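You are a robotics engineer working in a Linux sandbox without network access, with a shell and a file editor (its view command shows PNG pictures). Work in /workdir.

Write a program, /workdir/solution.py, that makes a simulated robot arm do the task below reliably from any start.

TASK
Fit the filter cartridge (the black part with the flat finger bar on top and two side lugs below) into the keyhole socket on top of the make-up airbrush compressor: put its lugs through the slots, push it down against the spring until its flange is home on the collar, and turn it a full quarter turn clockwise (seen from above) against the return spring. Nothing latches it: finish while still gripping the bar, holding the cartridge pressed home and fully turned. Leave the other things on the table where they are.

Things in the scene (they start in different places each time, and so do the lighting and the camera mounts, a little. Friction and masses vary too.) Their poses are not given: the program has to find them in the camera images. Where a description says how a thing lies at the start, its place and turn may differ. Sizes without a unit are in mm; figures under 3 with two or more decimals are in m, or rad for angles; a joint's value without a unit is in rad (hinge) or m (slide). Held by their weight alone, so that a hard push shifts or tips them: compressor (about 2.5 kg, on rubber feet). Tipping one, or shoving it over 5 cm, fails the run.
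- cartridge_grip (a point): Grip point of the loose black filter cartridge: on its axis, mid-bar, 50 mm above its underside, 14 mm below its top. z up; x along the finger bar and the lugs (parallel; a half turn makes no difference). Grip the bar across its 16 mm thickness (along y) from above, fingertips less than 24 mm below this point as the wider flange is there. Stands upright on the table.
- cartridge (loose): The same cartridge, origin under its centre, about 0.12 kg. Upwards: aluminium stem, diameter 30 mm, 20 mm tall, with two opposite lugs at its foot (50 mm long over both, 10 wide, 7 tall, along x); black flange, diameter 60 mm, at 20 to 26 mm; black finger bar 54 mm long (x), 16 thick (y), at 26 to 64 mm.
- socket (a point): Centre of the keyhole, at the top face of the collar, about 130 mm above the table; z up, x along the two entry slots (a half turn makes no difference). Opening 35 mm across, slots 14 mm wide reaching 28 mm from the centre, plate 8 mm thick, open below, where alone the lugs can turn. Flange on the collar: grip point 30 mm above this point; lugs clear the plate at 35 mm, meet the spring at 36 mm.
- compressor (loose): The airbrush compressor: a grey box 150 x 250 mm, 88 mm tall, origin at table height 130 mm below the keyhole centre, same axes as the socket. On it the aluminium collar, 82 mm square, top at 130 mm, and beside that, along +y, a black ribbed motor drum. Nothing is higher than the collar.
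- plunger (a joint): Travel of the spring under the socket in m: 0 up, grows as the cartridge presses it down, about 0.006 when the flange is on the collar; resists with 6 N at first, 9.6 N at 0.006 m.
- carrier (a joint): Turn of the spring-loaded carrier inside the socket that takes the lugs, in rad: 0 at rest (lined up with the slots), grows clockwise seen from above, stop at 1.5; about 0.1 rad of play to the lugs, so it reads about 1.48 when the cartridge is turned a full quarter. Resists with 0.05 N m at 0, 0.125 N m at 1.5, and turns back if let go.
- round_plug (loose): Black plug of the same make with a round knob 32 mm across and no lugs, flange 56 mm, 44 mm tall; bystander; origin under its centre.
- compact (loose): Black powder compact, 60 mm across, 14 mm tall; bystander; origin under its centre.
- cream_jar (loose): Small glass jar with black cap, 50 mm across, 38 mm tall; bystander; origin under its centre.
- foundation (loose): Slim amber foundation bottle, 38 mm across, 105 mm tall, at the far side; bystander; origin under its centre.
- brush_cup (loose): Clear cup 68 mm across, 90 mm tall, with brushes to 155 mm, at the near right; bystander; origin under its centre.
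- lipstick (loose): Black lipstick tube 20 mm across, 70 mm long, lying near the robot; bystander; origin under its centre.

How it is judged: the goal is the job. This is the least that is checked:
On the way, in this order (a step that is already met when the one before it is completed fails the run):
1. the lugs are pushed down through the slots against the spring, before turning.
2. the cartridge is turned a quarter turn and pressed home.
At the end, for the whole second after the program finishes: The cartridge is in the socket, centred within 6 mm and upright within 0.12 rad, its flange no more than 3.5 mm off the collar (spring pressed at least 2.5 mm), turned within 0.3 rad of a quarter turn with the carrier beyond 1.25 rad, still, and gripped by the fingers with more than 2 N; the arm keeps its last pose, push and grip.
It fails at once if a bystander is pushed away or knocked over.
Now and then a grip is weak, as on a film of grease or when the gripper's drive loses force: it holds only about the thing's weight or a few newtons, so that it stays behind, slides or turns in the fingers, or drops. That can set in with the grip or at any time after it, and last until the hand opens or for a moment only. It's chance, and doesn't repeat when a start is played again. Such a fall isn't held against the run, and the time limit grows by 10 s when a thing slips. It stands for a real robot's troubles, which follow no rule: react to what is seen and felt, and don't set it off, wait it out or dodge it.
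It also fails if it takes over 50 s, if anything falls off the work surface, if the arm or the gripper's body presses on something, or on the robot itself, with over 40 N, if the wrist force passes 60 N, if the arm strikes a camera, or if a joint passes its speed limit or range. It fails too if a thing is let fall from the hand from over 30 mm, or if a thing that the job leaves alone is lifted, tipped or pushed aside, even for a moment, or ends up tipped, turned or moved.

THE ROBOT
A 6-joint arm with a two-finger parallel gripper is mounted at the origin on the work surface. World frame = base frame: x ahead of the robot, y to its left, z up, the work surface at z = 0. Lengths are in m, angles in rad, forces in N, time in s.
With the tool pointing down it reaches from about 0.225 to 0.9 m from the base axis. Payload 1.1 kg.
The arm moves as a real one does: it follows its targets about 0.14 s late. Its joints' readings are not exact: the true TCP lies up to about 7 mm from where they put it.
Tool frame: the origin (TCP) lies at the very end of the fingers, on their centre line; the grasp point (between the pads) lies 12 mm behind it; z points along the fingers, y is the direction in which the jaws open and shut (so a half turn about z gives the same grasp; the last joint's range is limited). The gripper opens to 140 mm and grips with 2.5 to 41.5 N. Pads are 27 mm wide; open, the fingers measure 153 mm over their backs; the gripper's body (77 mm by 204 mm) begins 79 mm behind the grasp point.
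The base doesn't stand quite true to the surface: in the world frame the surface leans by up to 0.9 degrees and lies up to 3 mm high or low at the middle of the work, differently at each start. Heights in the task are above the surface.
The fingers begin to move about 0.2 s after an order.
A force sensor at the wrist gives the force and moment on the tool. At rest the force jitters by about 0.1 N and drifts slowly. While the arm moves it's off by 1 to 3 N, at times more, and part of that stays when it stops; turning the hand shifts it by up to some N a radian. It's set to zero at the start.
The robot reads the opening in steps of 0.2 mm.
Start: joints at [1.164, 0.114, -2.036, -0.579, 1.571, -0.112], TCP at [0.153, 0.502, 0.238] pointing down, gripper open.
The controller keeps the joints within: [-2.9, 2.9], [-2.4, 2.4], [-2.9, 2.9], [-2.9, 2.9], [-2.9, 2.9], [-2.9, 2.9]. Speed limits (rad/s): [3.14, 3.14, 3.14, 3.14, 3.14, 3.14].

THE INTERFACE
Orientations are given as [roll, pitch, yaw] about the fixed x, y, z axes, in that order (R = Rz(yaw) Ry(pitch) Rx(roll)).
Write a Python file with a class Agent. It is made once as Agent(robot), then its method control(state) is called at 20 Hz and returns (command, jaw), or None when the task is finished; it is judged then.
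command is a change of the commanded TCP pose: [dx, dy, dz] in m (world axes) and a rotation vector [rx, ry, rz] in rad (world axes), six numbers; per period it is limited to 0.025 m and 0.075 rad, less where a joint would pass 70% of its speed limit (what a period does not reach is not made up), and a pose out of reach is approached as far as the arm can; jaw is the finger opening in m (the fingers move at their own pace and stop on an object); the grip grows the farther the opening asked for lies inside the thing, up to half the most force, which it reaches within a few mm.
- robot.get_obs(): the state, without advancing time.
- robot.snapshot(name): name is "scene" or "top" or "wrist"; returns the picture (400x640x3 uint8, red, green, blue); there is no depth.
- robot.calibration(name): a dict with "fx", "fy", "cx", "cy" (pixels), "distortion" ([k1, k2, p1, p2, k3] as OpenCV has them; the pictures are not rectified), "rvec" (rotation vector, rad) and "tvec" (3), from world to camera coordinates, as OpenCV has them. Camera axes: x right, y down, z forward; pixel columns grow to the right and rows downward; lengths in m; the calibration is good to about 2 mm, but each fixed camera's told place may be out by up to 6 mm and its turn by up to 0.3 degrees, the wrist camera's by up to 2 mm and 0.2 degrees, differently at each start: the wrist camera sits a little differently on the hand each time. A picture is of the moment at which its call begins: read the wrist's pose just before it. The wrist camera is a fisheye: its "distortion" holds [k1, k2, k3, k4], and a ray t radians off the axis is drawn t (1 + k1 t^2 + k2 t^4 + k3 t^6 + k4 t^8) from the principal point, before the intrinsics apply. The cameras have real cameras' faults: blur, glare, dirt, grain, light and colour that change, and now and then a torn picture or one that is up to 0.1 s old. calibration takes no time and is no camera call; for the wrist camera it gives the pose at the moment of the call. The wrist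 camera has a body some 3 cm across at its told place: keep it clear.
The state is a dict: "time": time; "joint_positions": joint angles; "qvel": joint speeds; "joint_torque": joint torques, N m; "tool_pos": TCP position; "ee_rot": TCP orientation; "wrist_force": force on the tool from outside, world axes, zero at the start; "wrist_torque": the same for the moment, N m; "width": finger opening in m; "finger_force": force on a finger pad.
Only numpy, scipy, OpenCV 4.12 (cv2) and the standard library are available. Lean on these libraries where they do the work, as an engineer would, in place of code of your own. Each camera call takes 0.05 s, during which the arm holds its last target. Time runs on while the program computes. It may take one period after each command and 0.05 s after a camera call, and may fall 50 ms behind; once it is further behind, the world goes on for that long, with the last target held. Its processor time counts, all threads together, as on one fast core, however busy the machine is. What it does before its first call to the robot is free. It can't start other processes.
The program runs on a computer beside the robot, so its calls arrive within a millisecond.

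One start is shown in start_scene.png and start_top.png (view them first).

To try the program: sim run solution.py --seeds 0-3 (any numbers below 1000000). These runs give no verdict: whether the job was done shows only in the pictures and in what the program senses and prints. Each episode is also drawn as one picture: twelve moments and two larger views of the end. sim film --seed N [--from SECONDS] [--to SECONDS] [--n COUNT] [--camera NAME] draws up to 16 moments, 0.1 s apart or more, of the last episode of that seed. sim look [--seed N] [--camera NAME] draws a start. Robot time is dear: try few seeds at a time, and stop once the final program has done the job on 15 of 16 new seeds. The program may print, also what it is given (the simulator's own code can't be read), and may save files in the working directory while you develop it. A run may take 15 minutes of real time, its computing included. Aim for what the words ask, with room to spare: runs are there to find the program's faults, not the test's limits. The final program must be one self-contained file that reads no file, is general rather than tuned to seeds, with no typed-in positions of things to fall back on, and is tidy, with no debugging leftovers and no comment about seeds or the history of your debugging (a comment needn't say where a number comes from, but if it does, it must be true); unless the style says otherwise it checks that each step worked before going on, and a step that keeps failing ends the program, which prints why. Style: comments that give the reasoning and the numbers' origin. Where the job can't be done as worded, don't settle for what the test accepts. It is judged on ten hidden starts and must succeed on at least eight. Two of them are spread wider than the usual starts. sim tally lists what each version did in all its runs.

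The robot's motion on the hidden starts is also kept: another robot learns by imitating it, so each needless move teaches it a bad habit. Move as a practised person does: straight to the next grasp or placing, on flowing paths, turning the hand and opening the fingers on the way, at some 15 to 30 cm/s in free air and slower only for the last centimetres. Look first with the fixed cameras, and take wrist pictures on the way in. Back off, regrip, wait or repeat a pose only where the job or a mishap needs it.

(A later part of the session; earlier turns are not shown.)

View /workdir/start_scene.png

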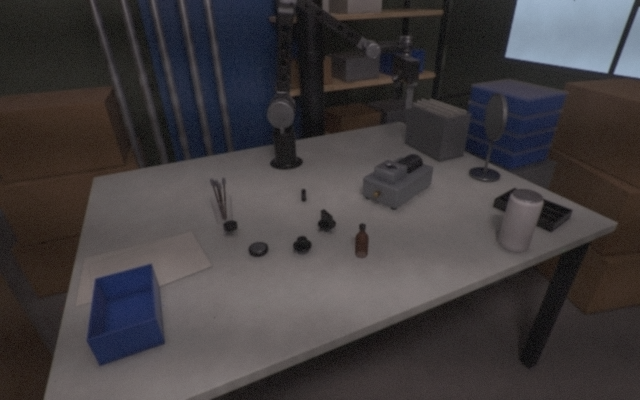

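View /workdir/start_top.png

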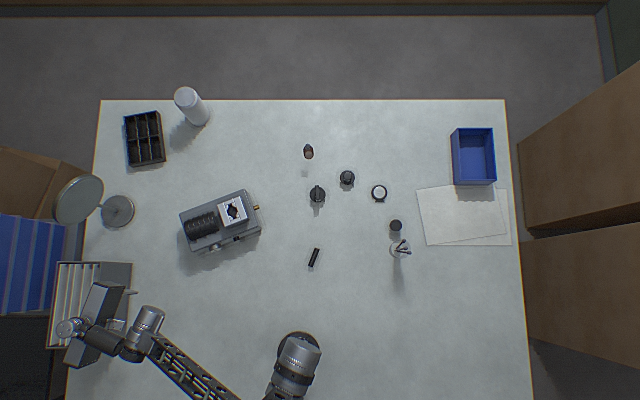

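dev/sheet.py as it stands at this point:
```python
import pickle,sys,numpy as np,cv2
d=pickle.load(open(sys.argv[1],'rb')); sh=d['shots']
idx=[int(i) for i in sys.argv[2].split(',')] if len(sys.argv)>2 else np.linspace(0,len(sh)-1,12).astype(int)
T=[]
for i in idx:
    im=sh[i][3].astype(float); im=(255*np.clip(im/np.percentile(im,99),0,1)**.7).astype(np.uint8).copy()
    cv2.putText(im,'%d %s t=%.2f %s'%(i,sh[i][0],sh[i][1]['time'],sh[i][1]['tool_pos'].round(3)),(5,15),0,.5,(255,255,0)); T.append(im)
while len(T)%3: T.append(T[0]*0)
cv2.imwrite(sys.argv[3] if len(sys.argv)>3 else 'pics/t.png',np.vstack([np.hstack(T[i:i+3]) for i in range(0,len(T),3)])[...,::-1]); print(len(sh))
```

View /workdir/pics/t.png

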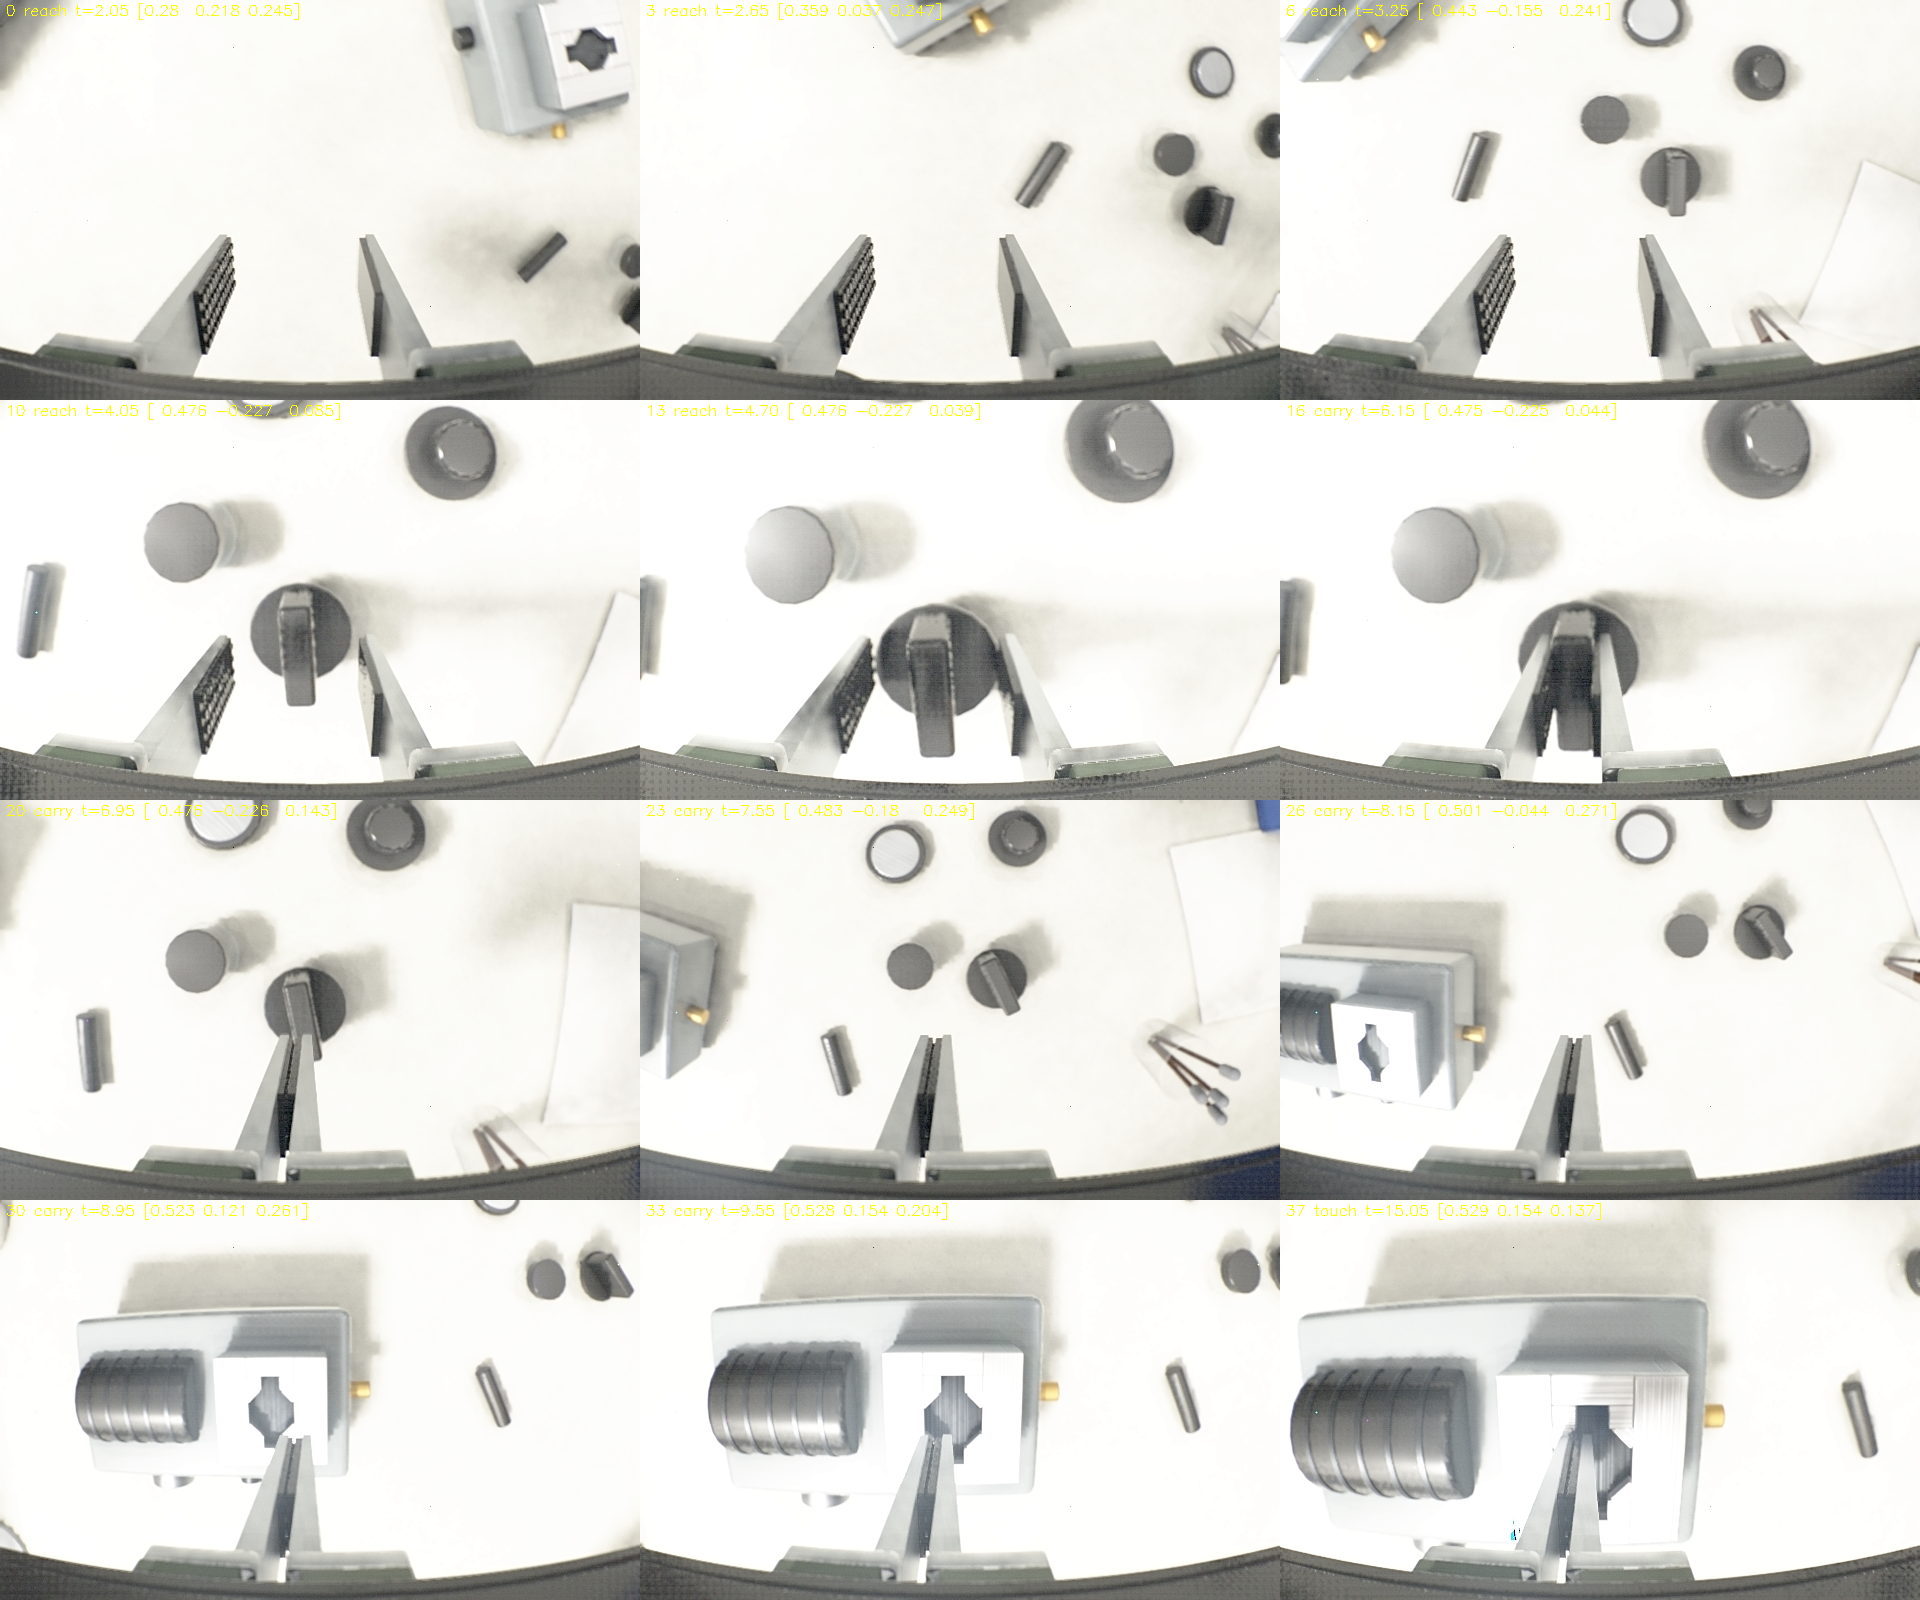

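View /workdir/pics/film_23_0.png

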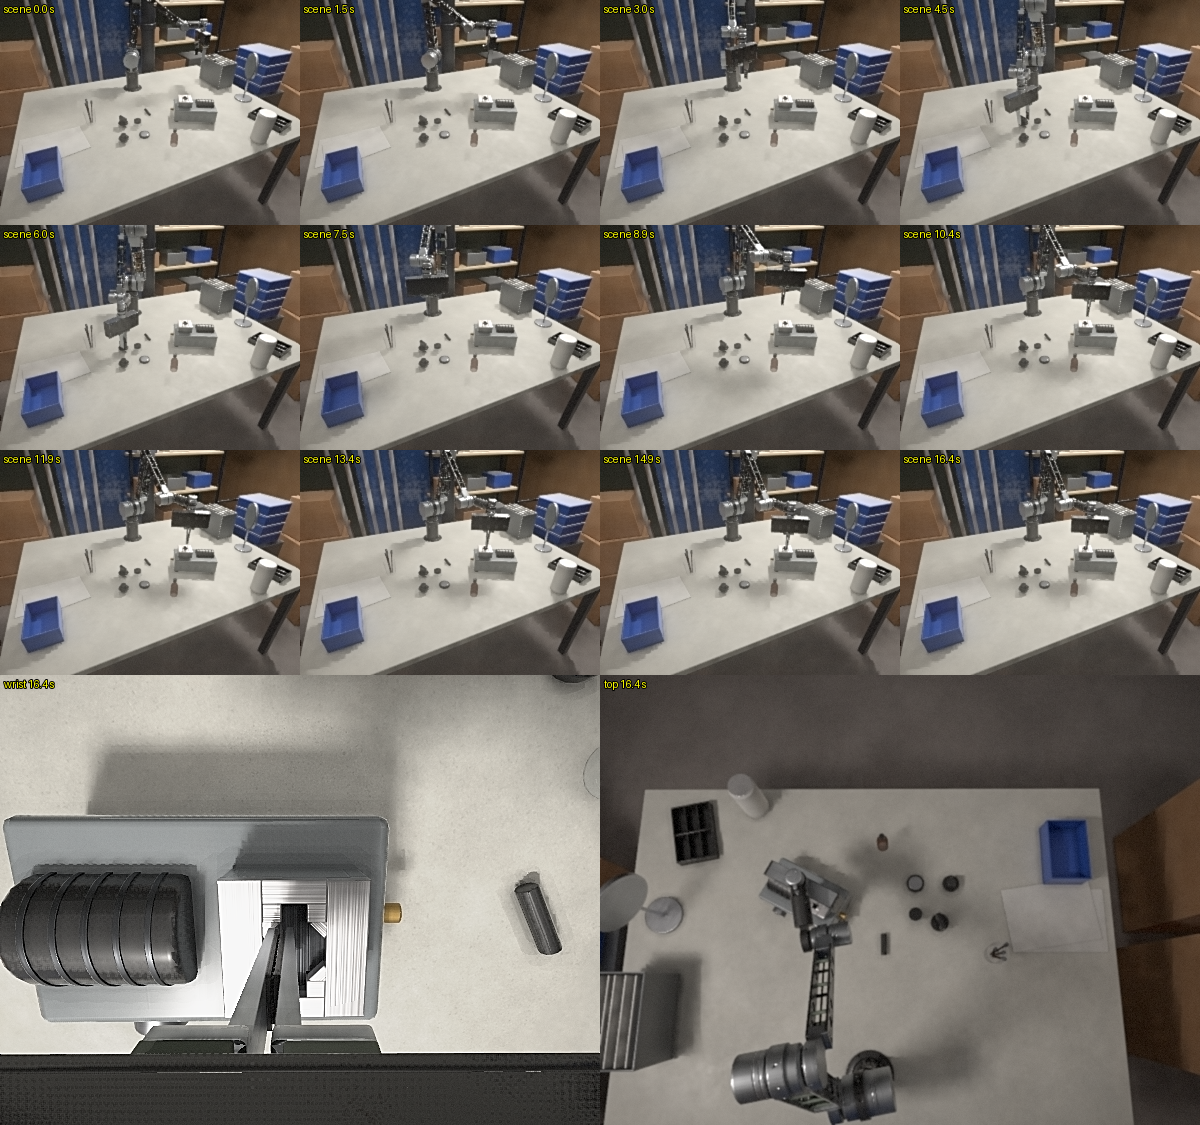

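```bash
cd /workdir; python3 dev/sheet.py data/w_56298.pkl 6,9,11,14,20,26,28,30,31,32,34,37 pics/t.png;python3 dev/sheet.py data/w_40386.pkl 6,9,11,14,20,26,28,30,31,32,34,37 pics/t2.png
python3 - <<'E'
import pickle,numpy as np
from scipy.spatial.transform import Rotation as R
np.set_printoptions(precision=2,suppress=True,linewidth=200)
for f in ('56298','40386'):
  d=pickle.load(open('/workdir/data/w_%s.pkl'%f,'rb'))
  for i,l in enumerate(d['log'][-22:]):
    e=(R.from_euler('xyz',l['ee_rot'])*R.from_euler('xyz',[np.pi,0,l['cyaw']]).inv()).as_rotvec()
    print('%.2f'%l['time'],l['tag'],l['tool_pos']*1e3,(l['cmd']-l['tool_pos'])*1e3,e*1e3,l['wrist_force'],l['wrist_torque'],l['joint_positions']*1e3)
E
```

View /workdir/pics/t.png

View /workdir/pics/t2.png

```text
38
38
11.55 touch [532.31 128.72 173.88] [-0.31 -0.72 -3.28] [ 0.9  -2.64  0.04] [-0.28 -0.21 -0.83] [-0.    0.01  0.01] [  129.66   262.63 -2064.13  -758.71  1571.35  -333.98]
11.60 touch [532.31 128.71 173.28] [-0.31 -0.71 -3.28] [ 0.9  -2.64  0.04] [-0.69  0.1  -1.13] [-0.    0.    0.01] [  129.66   263.71 -2064.79  -760.44  1571.35  -333.98]
11.65 touch [532.31 128.71 172.68] [-0.31 -0.71 -3.28] [ 0.9  -2.64  0.04] [-0.4  -0.32 -1.19] [-0.    0.01 -0.  ] [  129.66   264.78 -2065.45  -762.17  1571.35  -333.98]
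11.70 touch [532.31 128.72 172.08] [-0.31 -0.72 -3.28] [ 0.9  -2.65  0.05] [-0.6  -0.27 -1.47] [-0.02 -0.01 -0.01] [  129.66   265.85 -2066.1   -763.9   1571.35  -333.98]
11.75 touch [532.31 128.72 171.48] [-0.31 -0.72 -3.28] [ 0.9  -2.64  0.04] [-0.21 -0.1  -1.06] [-0.    0.   -0.01] [  129.66   266.93 -2066.76  -765.63  1571.35  -333.98]
11.80 touch [532.31 128.72 170.88] [-0.31 -0.72 -3.28] [ 0.9  -2.64  0.04] [-0.29  0.03 -1.19] [-0.01 -0.   -0.01] [  129.66   268.01 -2067.41  -767.36  1571.35  -333.98]
11.85 touch [532.31 128.72 170.28] [-0.31 -0.72 -3.28] [ 0.9  -2.65  0.04] [-0.59 -0.22 -0.75] [-0.01  0.01 -0.01] [  129.66   269.09 -2068.05  -769.09  1571.35  -333.98]
11.90 touch [532.31 128.72 169.68] [-0.31 -0.72 -3.28] [ 0.9  -2.65  0.04] [-0.49  0.21 -0.71] [-0.01  0.01  0.01] [  129.66   270.18 -2068.7   -770.82  1571.35  -333.98]
11.95 touch [532.31 128.72 169.08] [-0.31 -0.72 -3.28] [ 0.9  -2.64  0.04] [-0.33 -0.32 -0.88] [-0.02  0.    0.01] [  129.66   271.27 -2069.35  -772.55  1571.35  -333.98]
12.00 touch [532.8  128.8  169.01] [-0.8  -0.8  -3.81] [ 1.22 -4.33  0.04] [-0.23 -0.77  1.45] [-0.    0.11  0.01] [  129.65   272.05 -2069.44  -775.15  1571.45  -333.98]
12.05 touch [533.26 128.87 168.98] [-1.26 -0.87 -4.38] [ 1.42 -5.75  0.05] [-0.84 -0.33  3.69] [0.01 0.17 0.01] [  129.66   272.75 -2069.36  -777.21  1571.46  -333.99]
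12.10 touch [533.72 128.93 168.96] [-1.72 -0.93 -4.96] [ 1.62 -7.19  0.06] [-0.94  0.1   5.08] [0.01 0.26 0.01] [  129.67   273.43 -2069.29  -779.26  1571.47  -333.99]
12.15 touch [534.18 128.99 168.94] [-2.18 -0.99 -5.54] [ 1.82 -8.66  0.06] [-1.77 -0.19  7.61] [-0.    0.37  0.01] [  129.66   274.12 -2069.24  -781.38  1571.48  -333.99]
12.20 touch [534.64 129.06 168.93] [-2.64 -1.06 -5.53] [  2.03 -10.22   0.06] [-1.9   0.04  9.26] [0.   0.43 0.01] [  129.67   274.79 -2069.23  -783.62  1571.49  -333.99]
12.25 touch [535.1  129.13 168.91] [-3.1  -1.13 -5.51] [  2.28 -11.73   0.07] [-2.07 -0.03 10.74] [0.01 0.48 0.02] [  129.67   275.46 -2069.2   -785.8   1571.54  -334.  ]
12.30 touch [535.49 129.18 168.9 ] [-3.49 -1.18 -5.5 ] [  2.48 -12.97   0.06] [-2.11 -0.13 11.9 ] [0.   0.52 0.01] [  129.66   276.02 -2069.16  -787.57  1571.57  -333.99]
12.35 touch [535.69 129.22 168.89] [-3.69 -1.22 -5.49] [  2.58 -13.64   0.06] [-2.05 -0.56 11.96] [-0.01  0.53  0.01] [  129.67   276.32 -2069.15  -788.53  1571.59  -333.99]
12.40 touch [535.77 129.23 168.89] [-3.77 -1.23 -5.49] [  2.63 -13.92   0.07] [-2.25 -0.61 12.04] [0.   0.53 0.01] [  129.67   276.43 -2069.15  -788.93  1571.6   -333.99]
12.45 touch [535.8  129.23 168.89] [-3.8  -1.23 -5.49] [  2.65 -14.03   0.07] [-2.2  -0.49 12.01] [0.01 0.53 0.02] [  129.67   276.47 -2069.16  -789.09  1571.61  -333.99]
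12.50 touch [535.82 129.24 168.89] [-3.82 -1.24 -5.49] [  2.65 -14.09   0.07] [-2.28 -0.24 11.71] [-0.01  0.52  0.02] [  129.67   276.49 -2069.16  -789.17  1571.6   -334.  ]
12.55 touch [535.82 129.24 168.89] [-3.82 -1.24 -5.49] [  2.66 -14.1    0.07] [-2.4  -0.37 11.86] [-0.01  0.55  0.03] [  129.67   276.5  -2069.16  -789.19  1571.61  -333.99]
12.60 touch [535.82 129.24 168.89] [-3.82 -1.24 -5.49] [  2.66 -14.11   0.07] [-2.43 -0.51 11.97] [-0.01  0.54  0.02] [  129.67   276.5  -2069.16  -789.2   1571.61  -333.99]
11.30 touch [618.3  126.75 176.88] [-0.3  -0.75 -3.28] [-1.43 -2.44  0.03] [-0.53  0.01 -0.66] [-0.02 -0.02  0.01] [  109.72   414.34 -1825.32  -671.14  1569.11   513.28]
11.35 touch [618.29 126.75 176.28] [-0.29 -0.75 -3.28] [-1.43 -2.44  0.03] [-0.42 -0.27 -0.97] [-0.01 -0.01 -0.01] [  109.72   415.23 -1825.94  -672.63  1569.11   513.28]
11.40 touch [618.3  126.75 175.68] [-0.3  -0.75 -3.28] [-1.43 -2.44  0.03] [-0.1  -0.35 -0.7 ] [-0.01 -0.01 -0.  ] [  109.72   416.11 -1826.54  -674.12  1569.11   513.28]
11.45 touch [618.3  126.75 175.08] [-0.3  -0.75 -3.28] [-1.43 -2.44  0.03] [-0.23 -0.24 -0.79] [-0.02 -0.01 -0.01] [  109.72   416.99 -1827.15  -675.61  1569.11   513.28]
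11.50 touch [618.3  126.75 174.48] [-0.3  -0.75 -3.28] [-1.43 -2.44  0.03] [-0.53 -0.28 -0.98] [ 0.01 -0.02  0.  ] [  109.72   417.87 -1827.76  -677.11  1569.11   513.28]
11.55 touch [618.3  126.75 173.88] [-0.3  -0.75 -3.28] [-1.43 -2.44  0.04] [-0.13 -0.08 -0.64] [-0.02 -0.02  0.  ] [  109.72   418.76 -1828.36  -678.6   1569.11   513.28]
11.60 touch [618.29 126.75 173.28] [-0.29 -0.75 -3.28] [-1.43 -2.44  0.03] [-0.44 -0.17 -0.97] [-0.02 -0.01 -0.  ] [  109.72   419.66 -1828.96  -680.09  1569.11   513.28]
11.65 touch [618.29 126.75 172.68] [-0.29 -0.75 -3.28] [-1.43 -2.44  0.03] [-0.36 -0.35 -0.85] [-0.01 -0.01 -0.  ] [  109.72   420.55 -1829.56  -681.58  1569.11   513.28]
11.70 touch [618.49 126.77 172.34] [-0.49 -0.77 -3.54] [-1.36 -3.13  0.03] [-0.56 -0.02  1.45] [-0.02  0.06  0.  ] [  109.72   421.27 -1829.92  -683.36  1569.1    513.28]
11.75 touch [618.92 126.82 172.31] [-0.92 -0.82 -4.11] [-1.18 -4.64  0.03] [-0.71 -0.18  2.6 ] [-0.02  0.14  0.  ] [  109.72   421.82 -1829.92  -685.42  1569.11   513.28]
11.80 touch [619.3  126.86 172.28] [-1.3  -0.86 -4.68] [-1.04 -5.86  0.04] [-1.66 -0.14  4.25] [-0.03  0.22  0.01] [  109.72   422.32 -1829.85  -687.08  1569.12   513.28]
11.85 touch [619.68 126.91 172.25] [-1.68 -0.91 -5.25] [-0.89 -7.19  0.03] [-1.45 -0.73  6.56] [-0.03  0.3   0.01] [  109.72   422.8  -1829.89  -688.94  1569.13   513.28]
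11.90 touch [620.06 126.95 172.23] [-2.06 -0.95 -5.83] [-0.73 -8.55  0.04] [-2.17 -0.59  8.1 ] [-0.03  0.38 -0.  ] [  109.72   423.27 -1829.92  -690.8   1569.13   513.27]
11.95 touch [620.44 127.   172.22] [-2.44 -1.   -5.82] [-0.57 -9.89  0.04] [-2.27 -0.61  9.77] [-0.02  0.48  0.01] [  109.72   423.73 -1829.93  -692.64  1569.14   513.27]
12.00 touch [620.82 127.04 172.21] [-2.82 -1.04 -5.81] [ -0.41 -11.24   0.04] [-2.47 -0.65 10.61] [-0.02  0.55  0.01] [  109.72   424.2  -1829.94  -694.48  1569.15   513.27]
12.05 touch [621.14 127.08 172.2 ] [-3.14 -1.08 -5.8 ] [ -0.28 -12.33   0.05] [-2.55 -0.72 11.21] [-0.01  0.57  0.03] [  109.72   424.6  -1829.92  -695.94  1569.16   513.26]
12.10 touch [621.31 127.1  172.2 ] [-3.31 -1.1  -5.8 ] [ -0.22 -12.91   0.05] [-2.55 -0.56 11.21] [-0.    0.59  0.01] [  109.72   424.8  -1829.91  -696.72  1569.17   513.27]
12.15 touch [621.38 127.11 172.2 ] [-3.38 -1.11 -5.8 ] [ -0.19 -13.15   0.04] [-2.64 -0.39 11.37] [-0.01  0.61  0.02] [  109.72   424.88 -1829.91  -697.04  1569.17   513.27]
12.20 touch [621.41 127.11 172.2 ] [-3.41 -1.11 -5.8 ] [ -0.17 -13.26   0.05] [-2.84 -0.5  11.16] [0.   0.59 0.03] [  109.72   424.91 -1829.91  -697.18  1569.18   513.26]
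12.25 touch [621.42 127.11 172.2 ] [-3.42 -1.11 -5.8 ] [ -0.16 -13.32   0.04] [-2.56 -0.52 11.11] [-0.01  0.59  0.01] [  109.72   424.92 -1829.91  -697.26  1569.18   513.27]
12.30 touch [621.43 127.11 172.2 ] [-3.43 -1.11 -5.8 ] [ -0.16 -13.33   0.04] [-2.83 -0.44 11.19] [0.   0.6  0.01] [  109.72   424.93 -1829.92  -697.28  1569.18   513.27]
12.35 touch [621.43 127.11 172.2 ] [-3.43 -1.11 -5.8 ] [ -0.16 -13.33   0.04] [-2.57 -0.69 11.04] [-0.    0.62  0.01] [  109.72   424.93 -1829.92  -697.29  1569.17   513.27]
```

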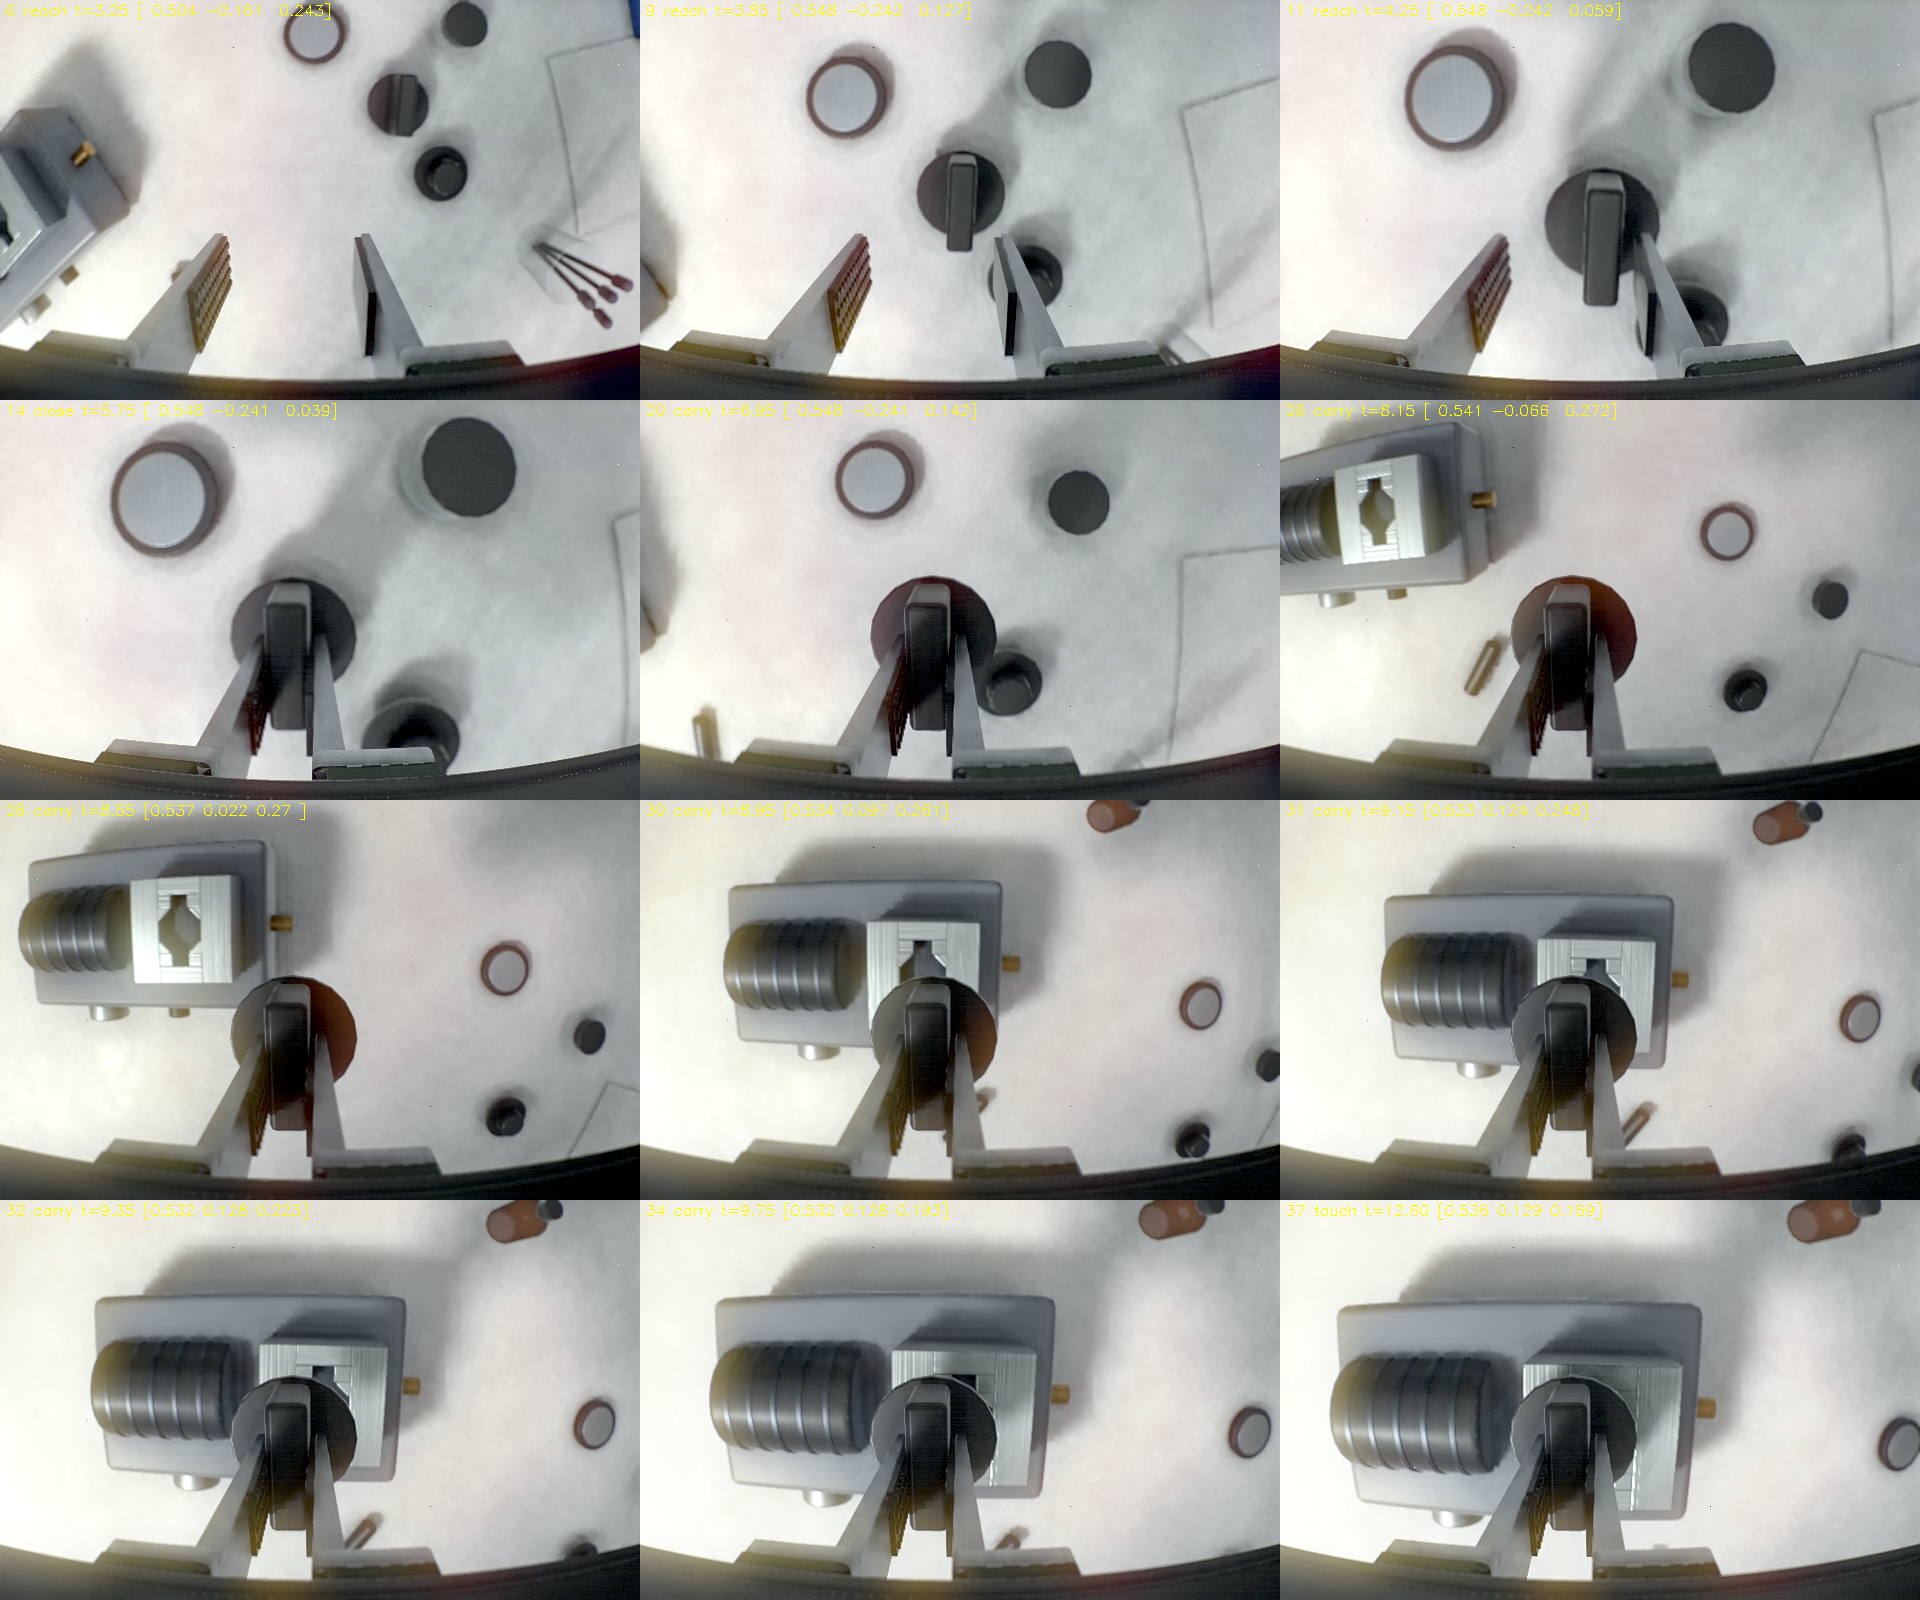

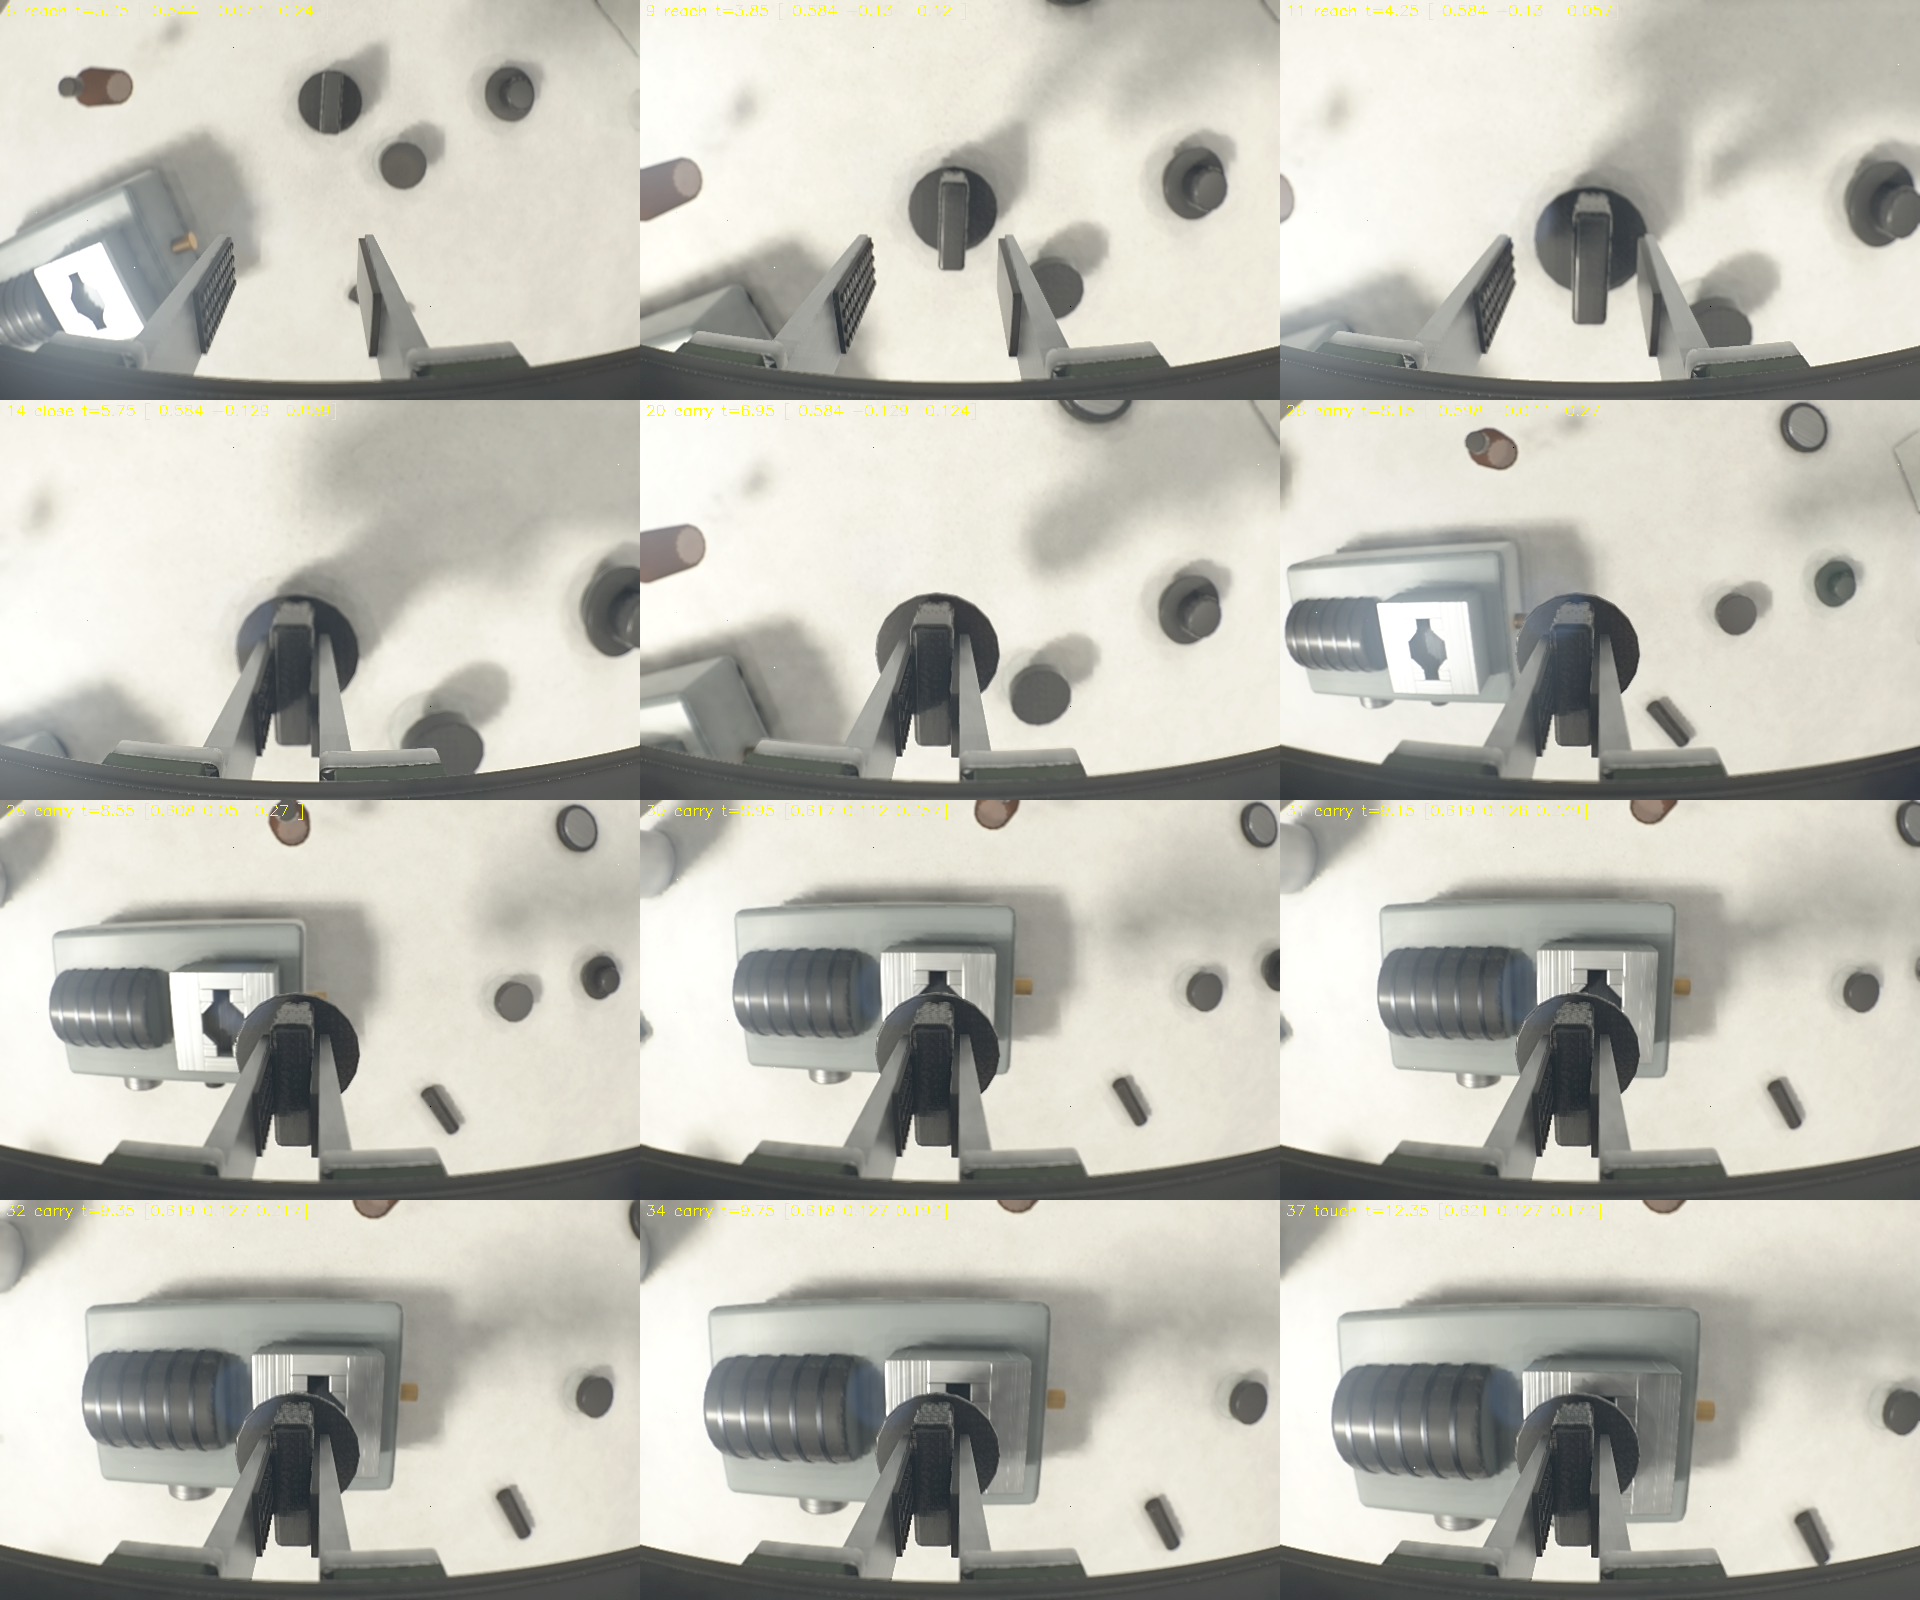

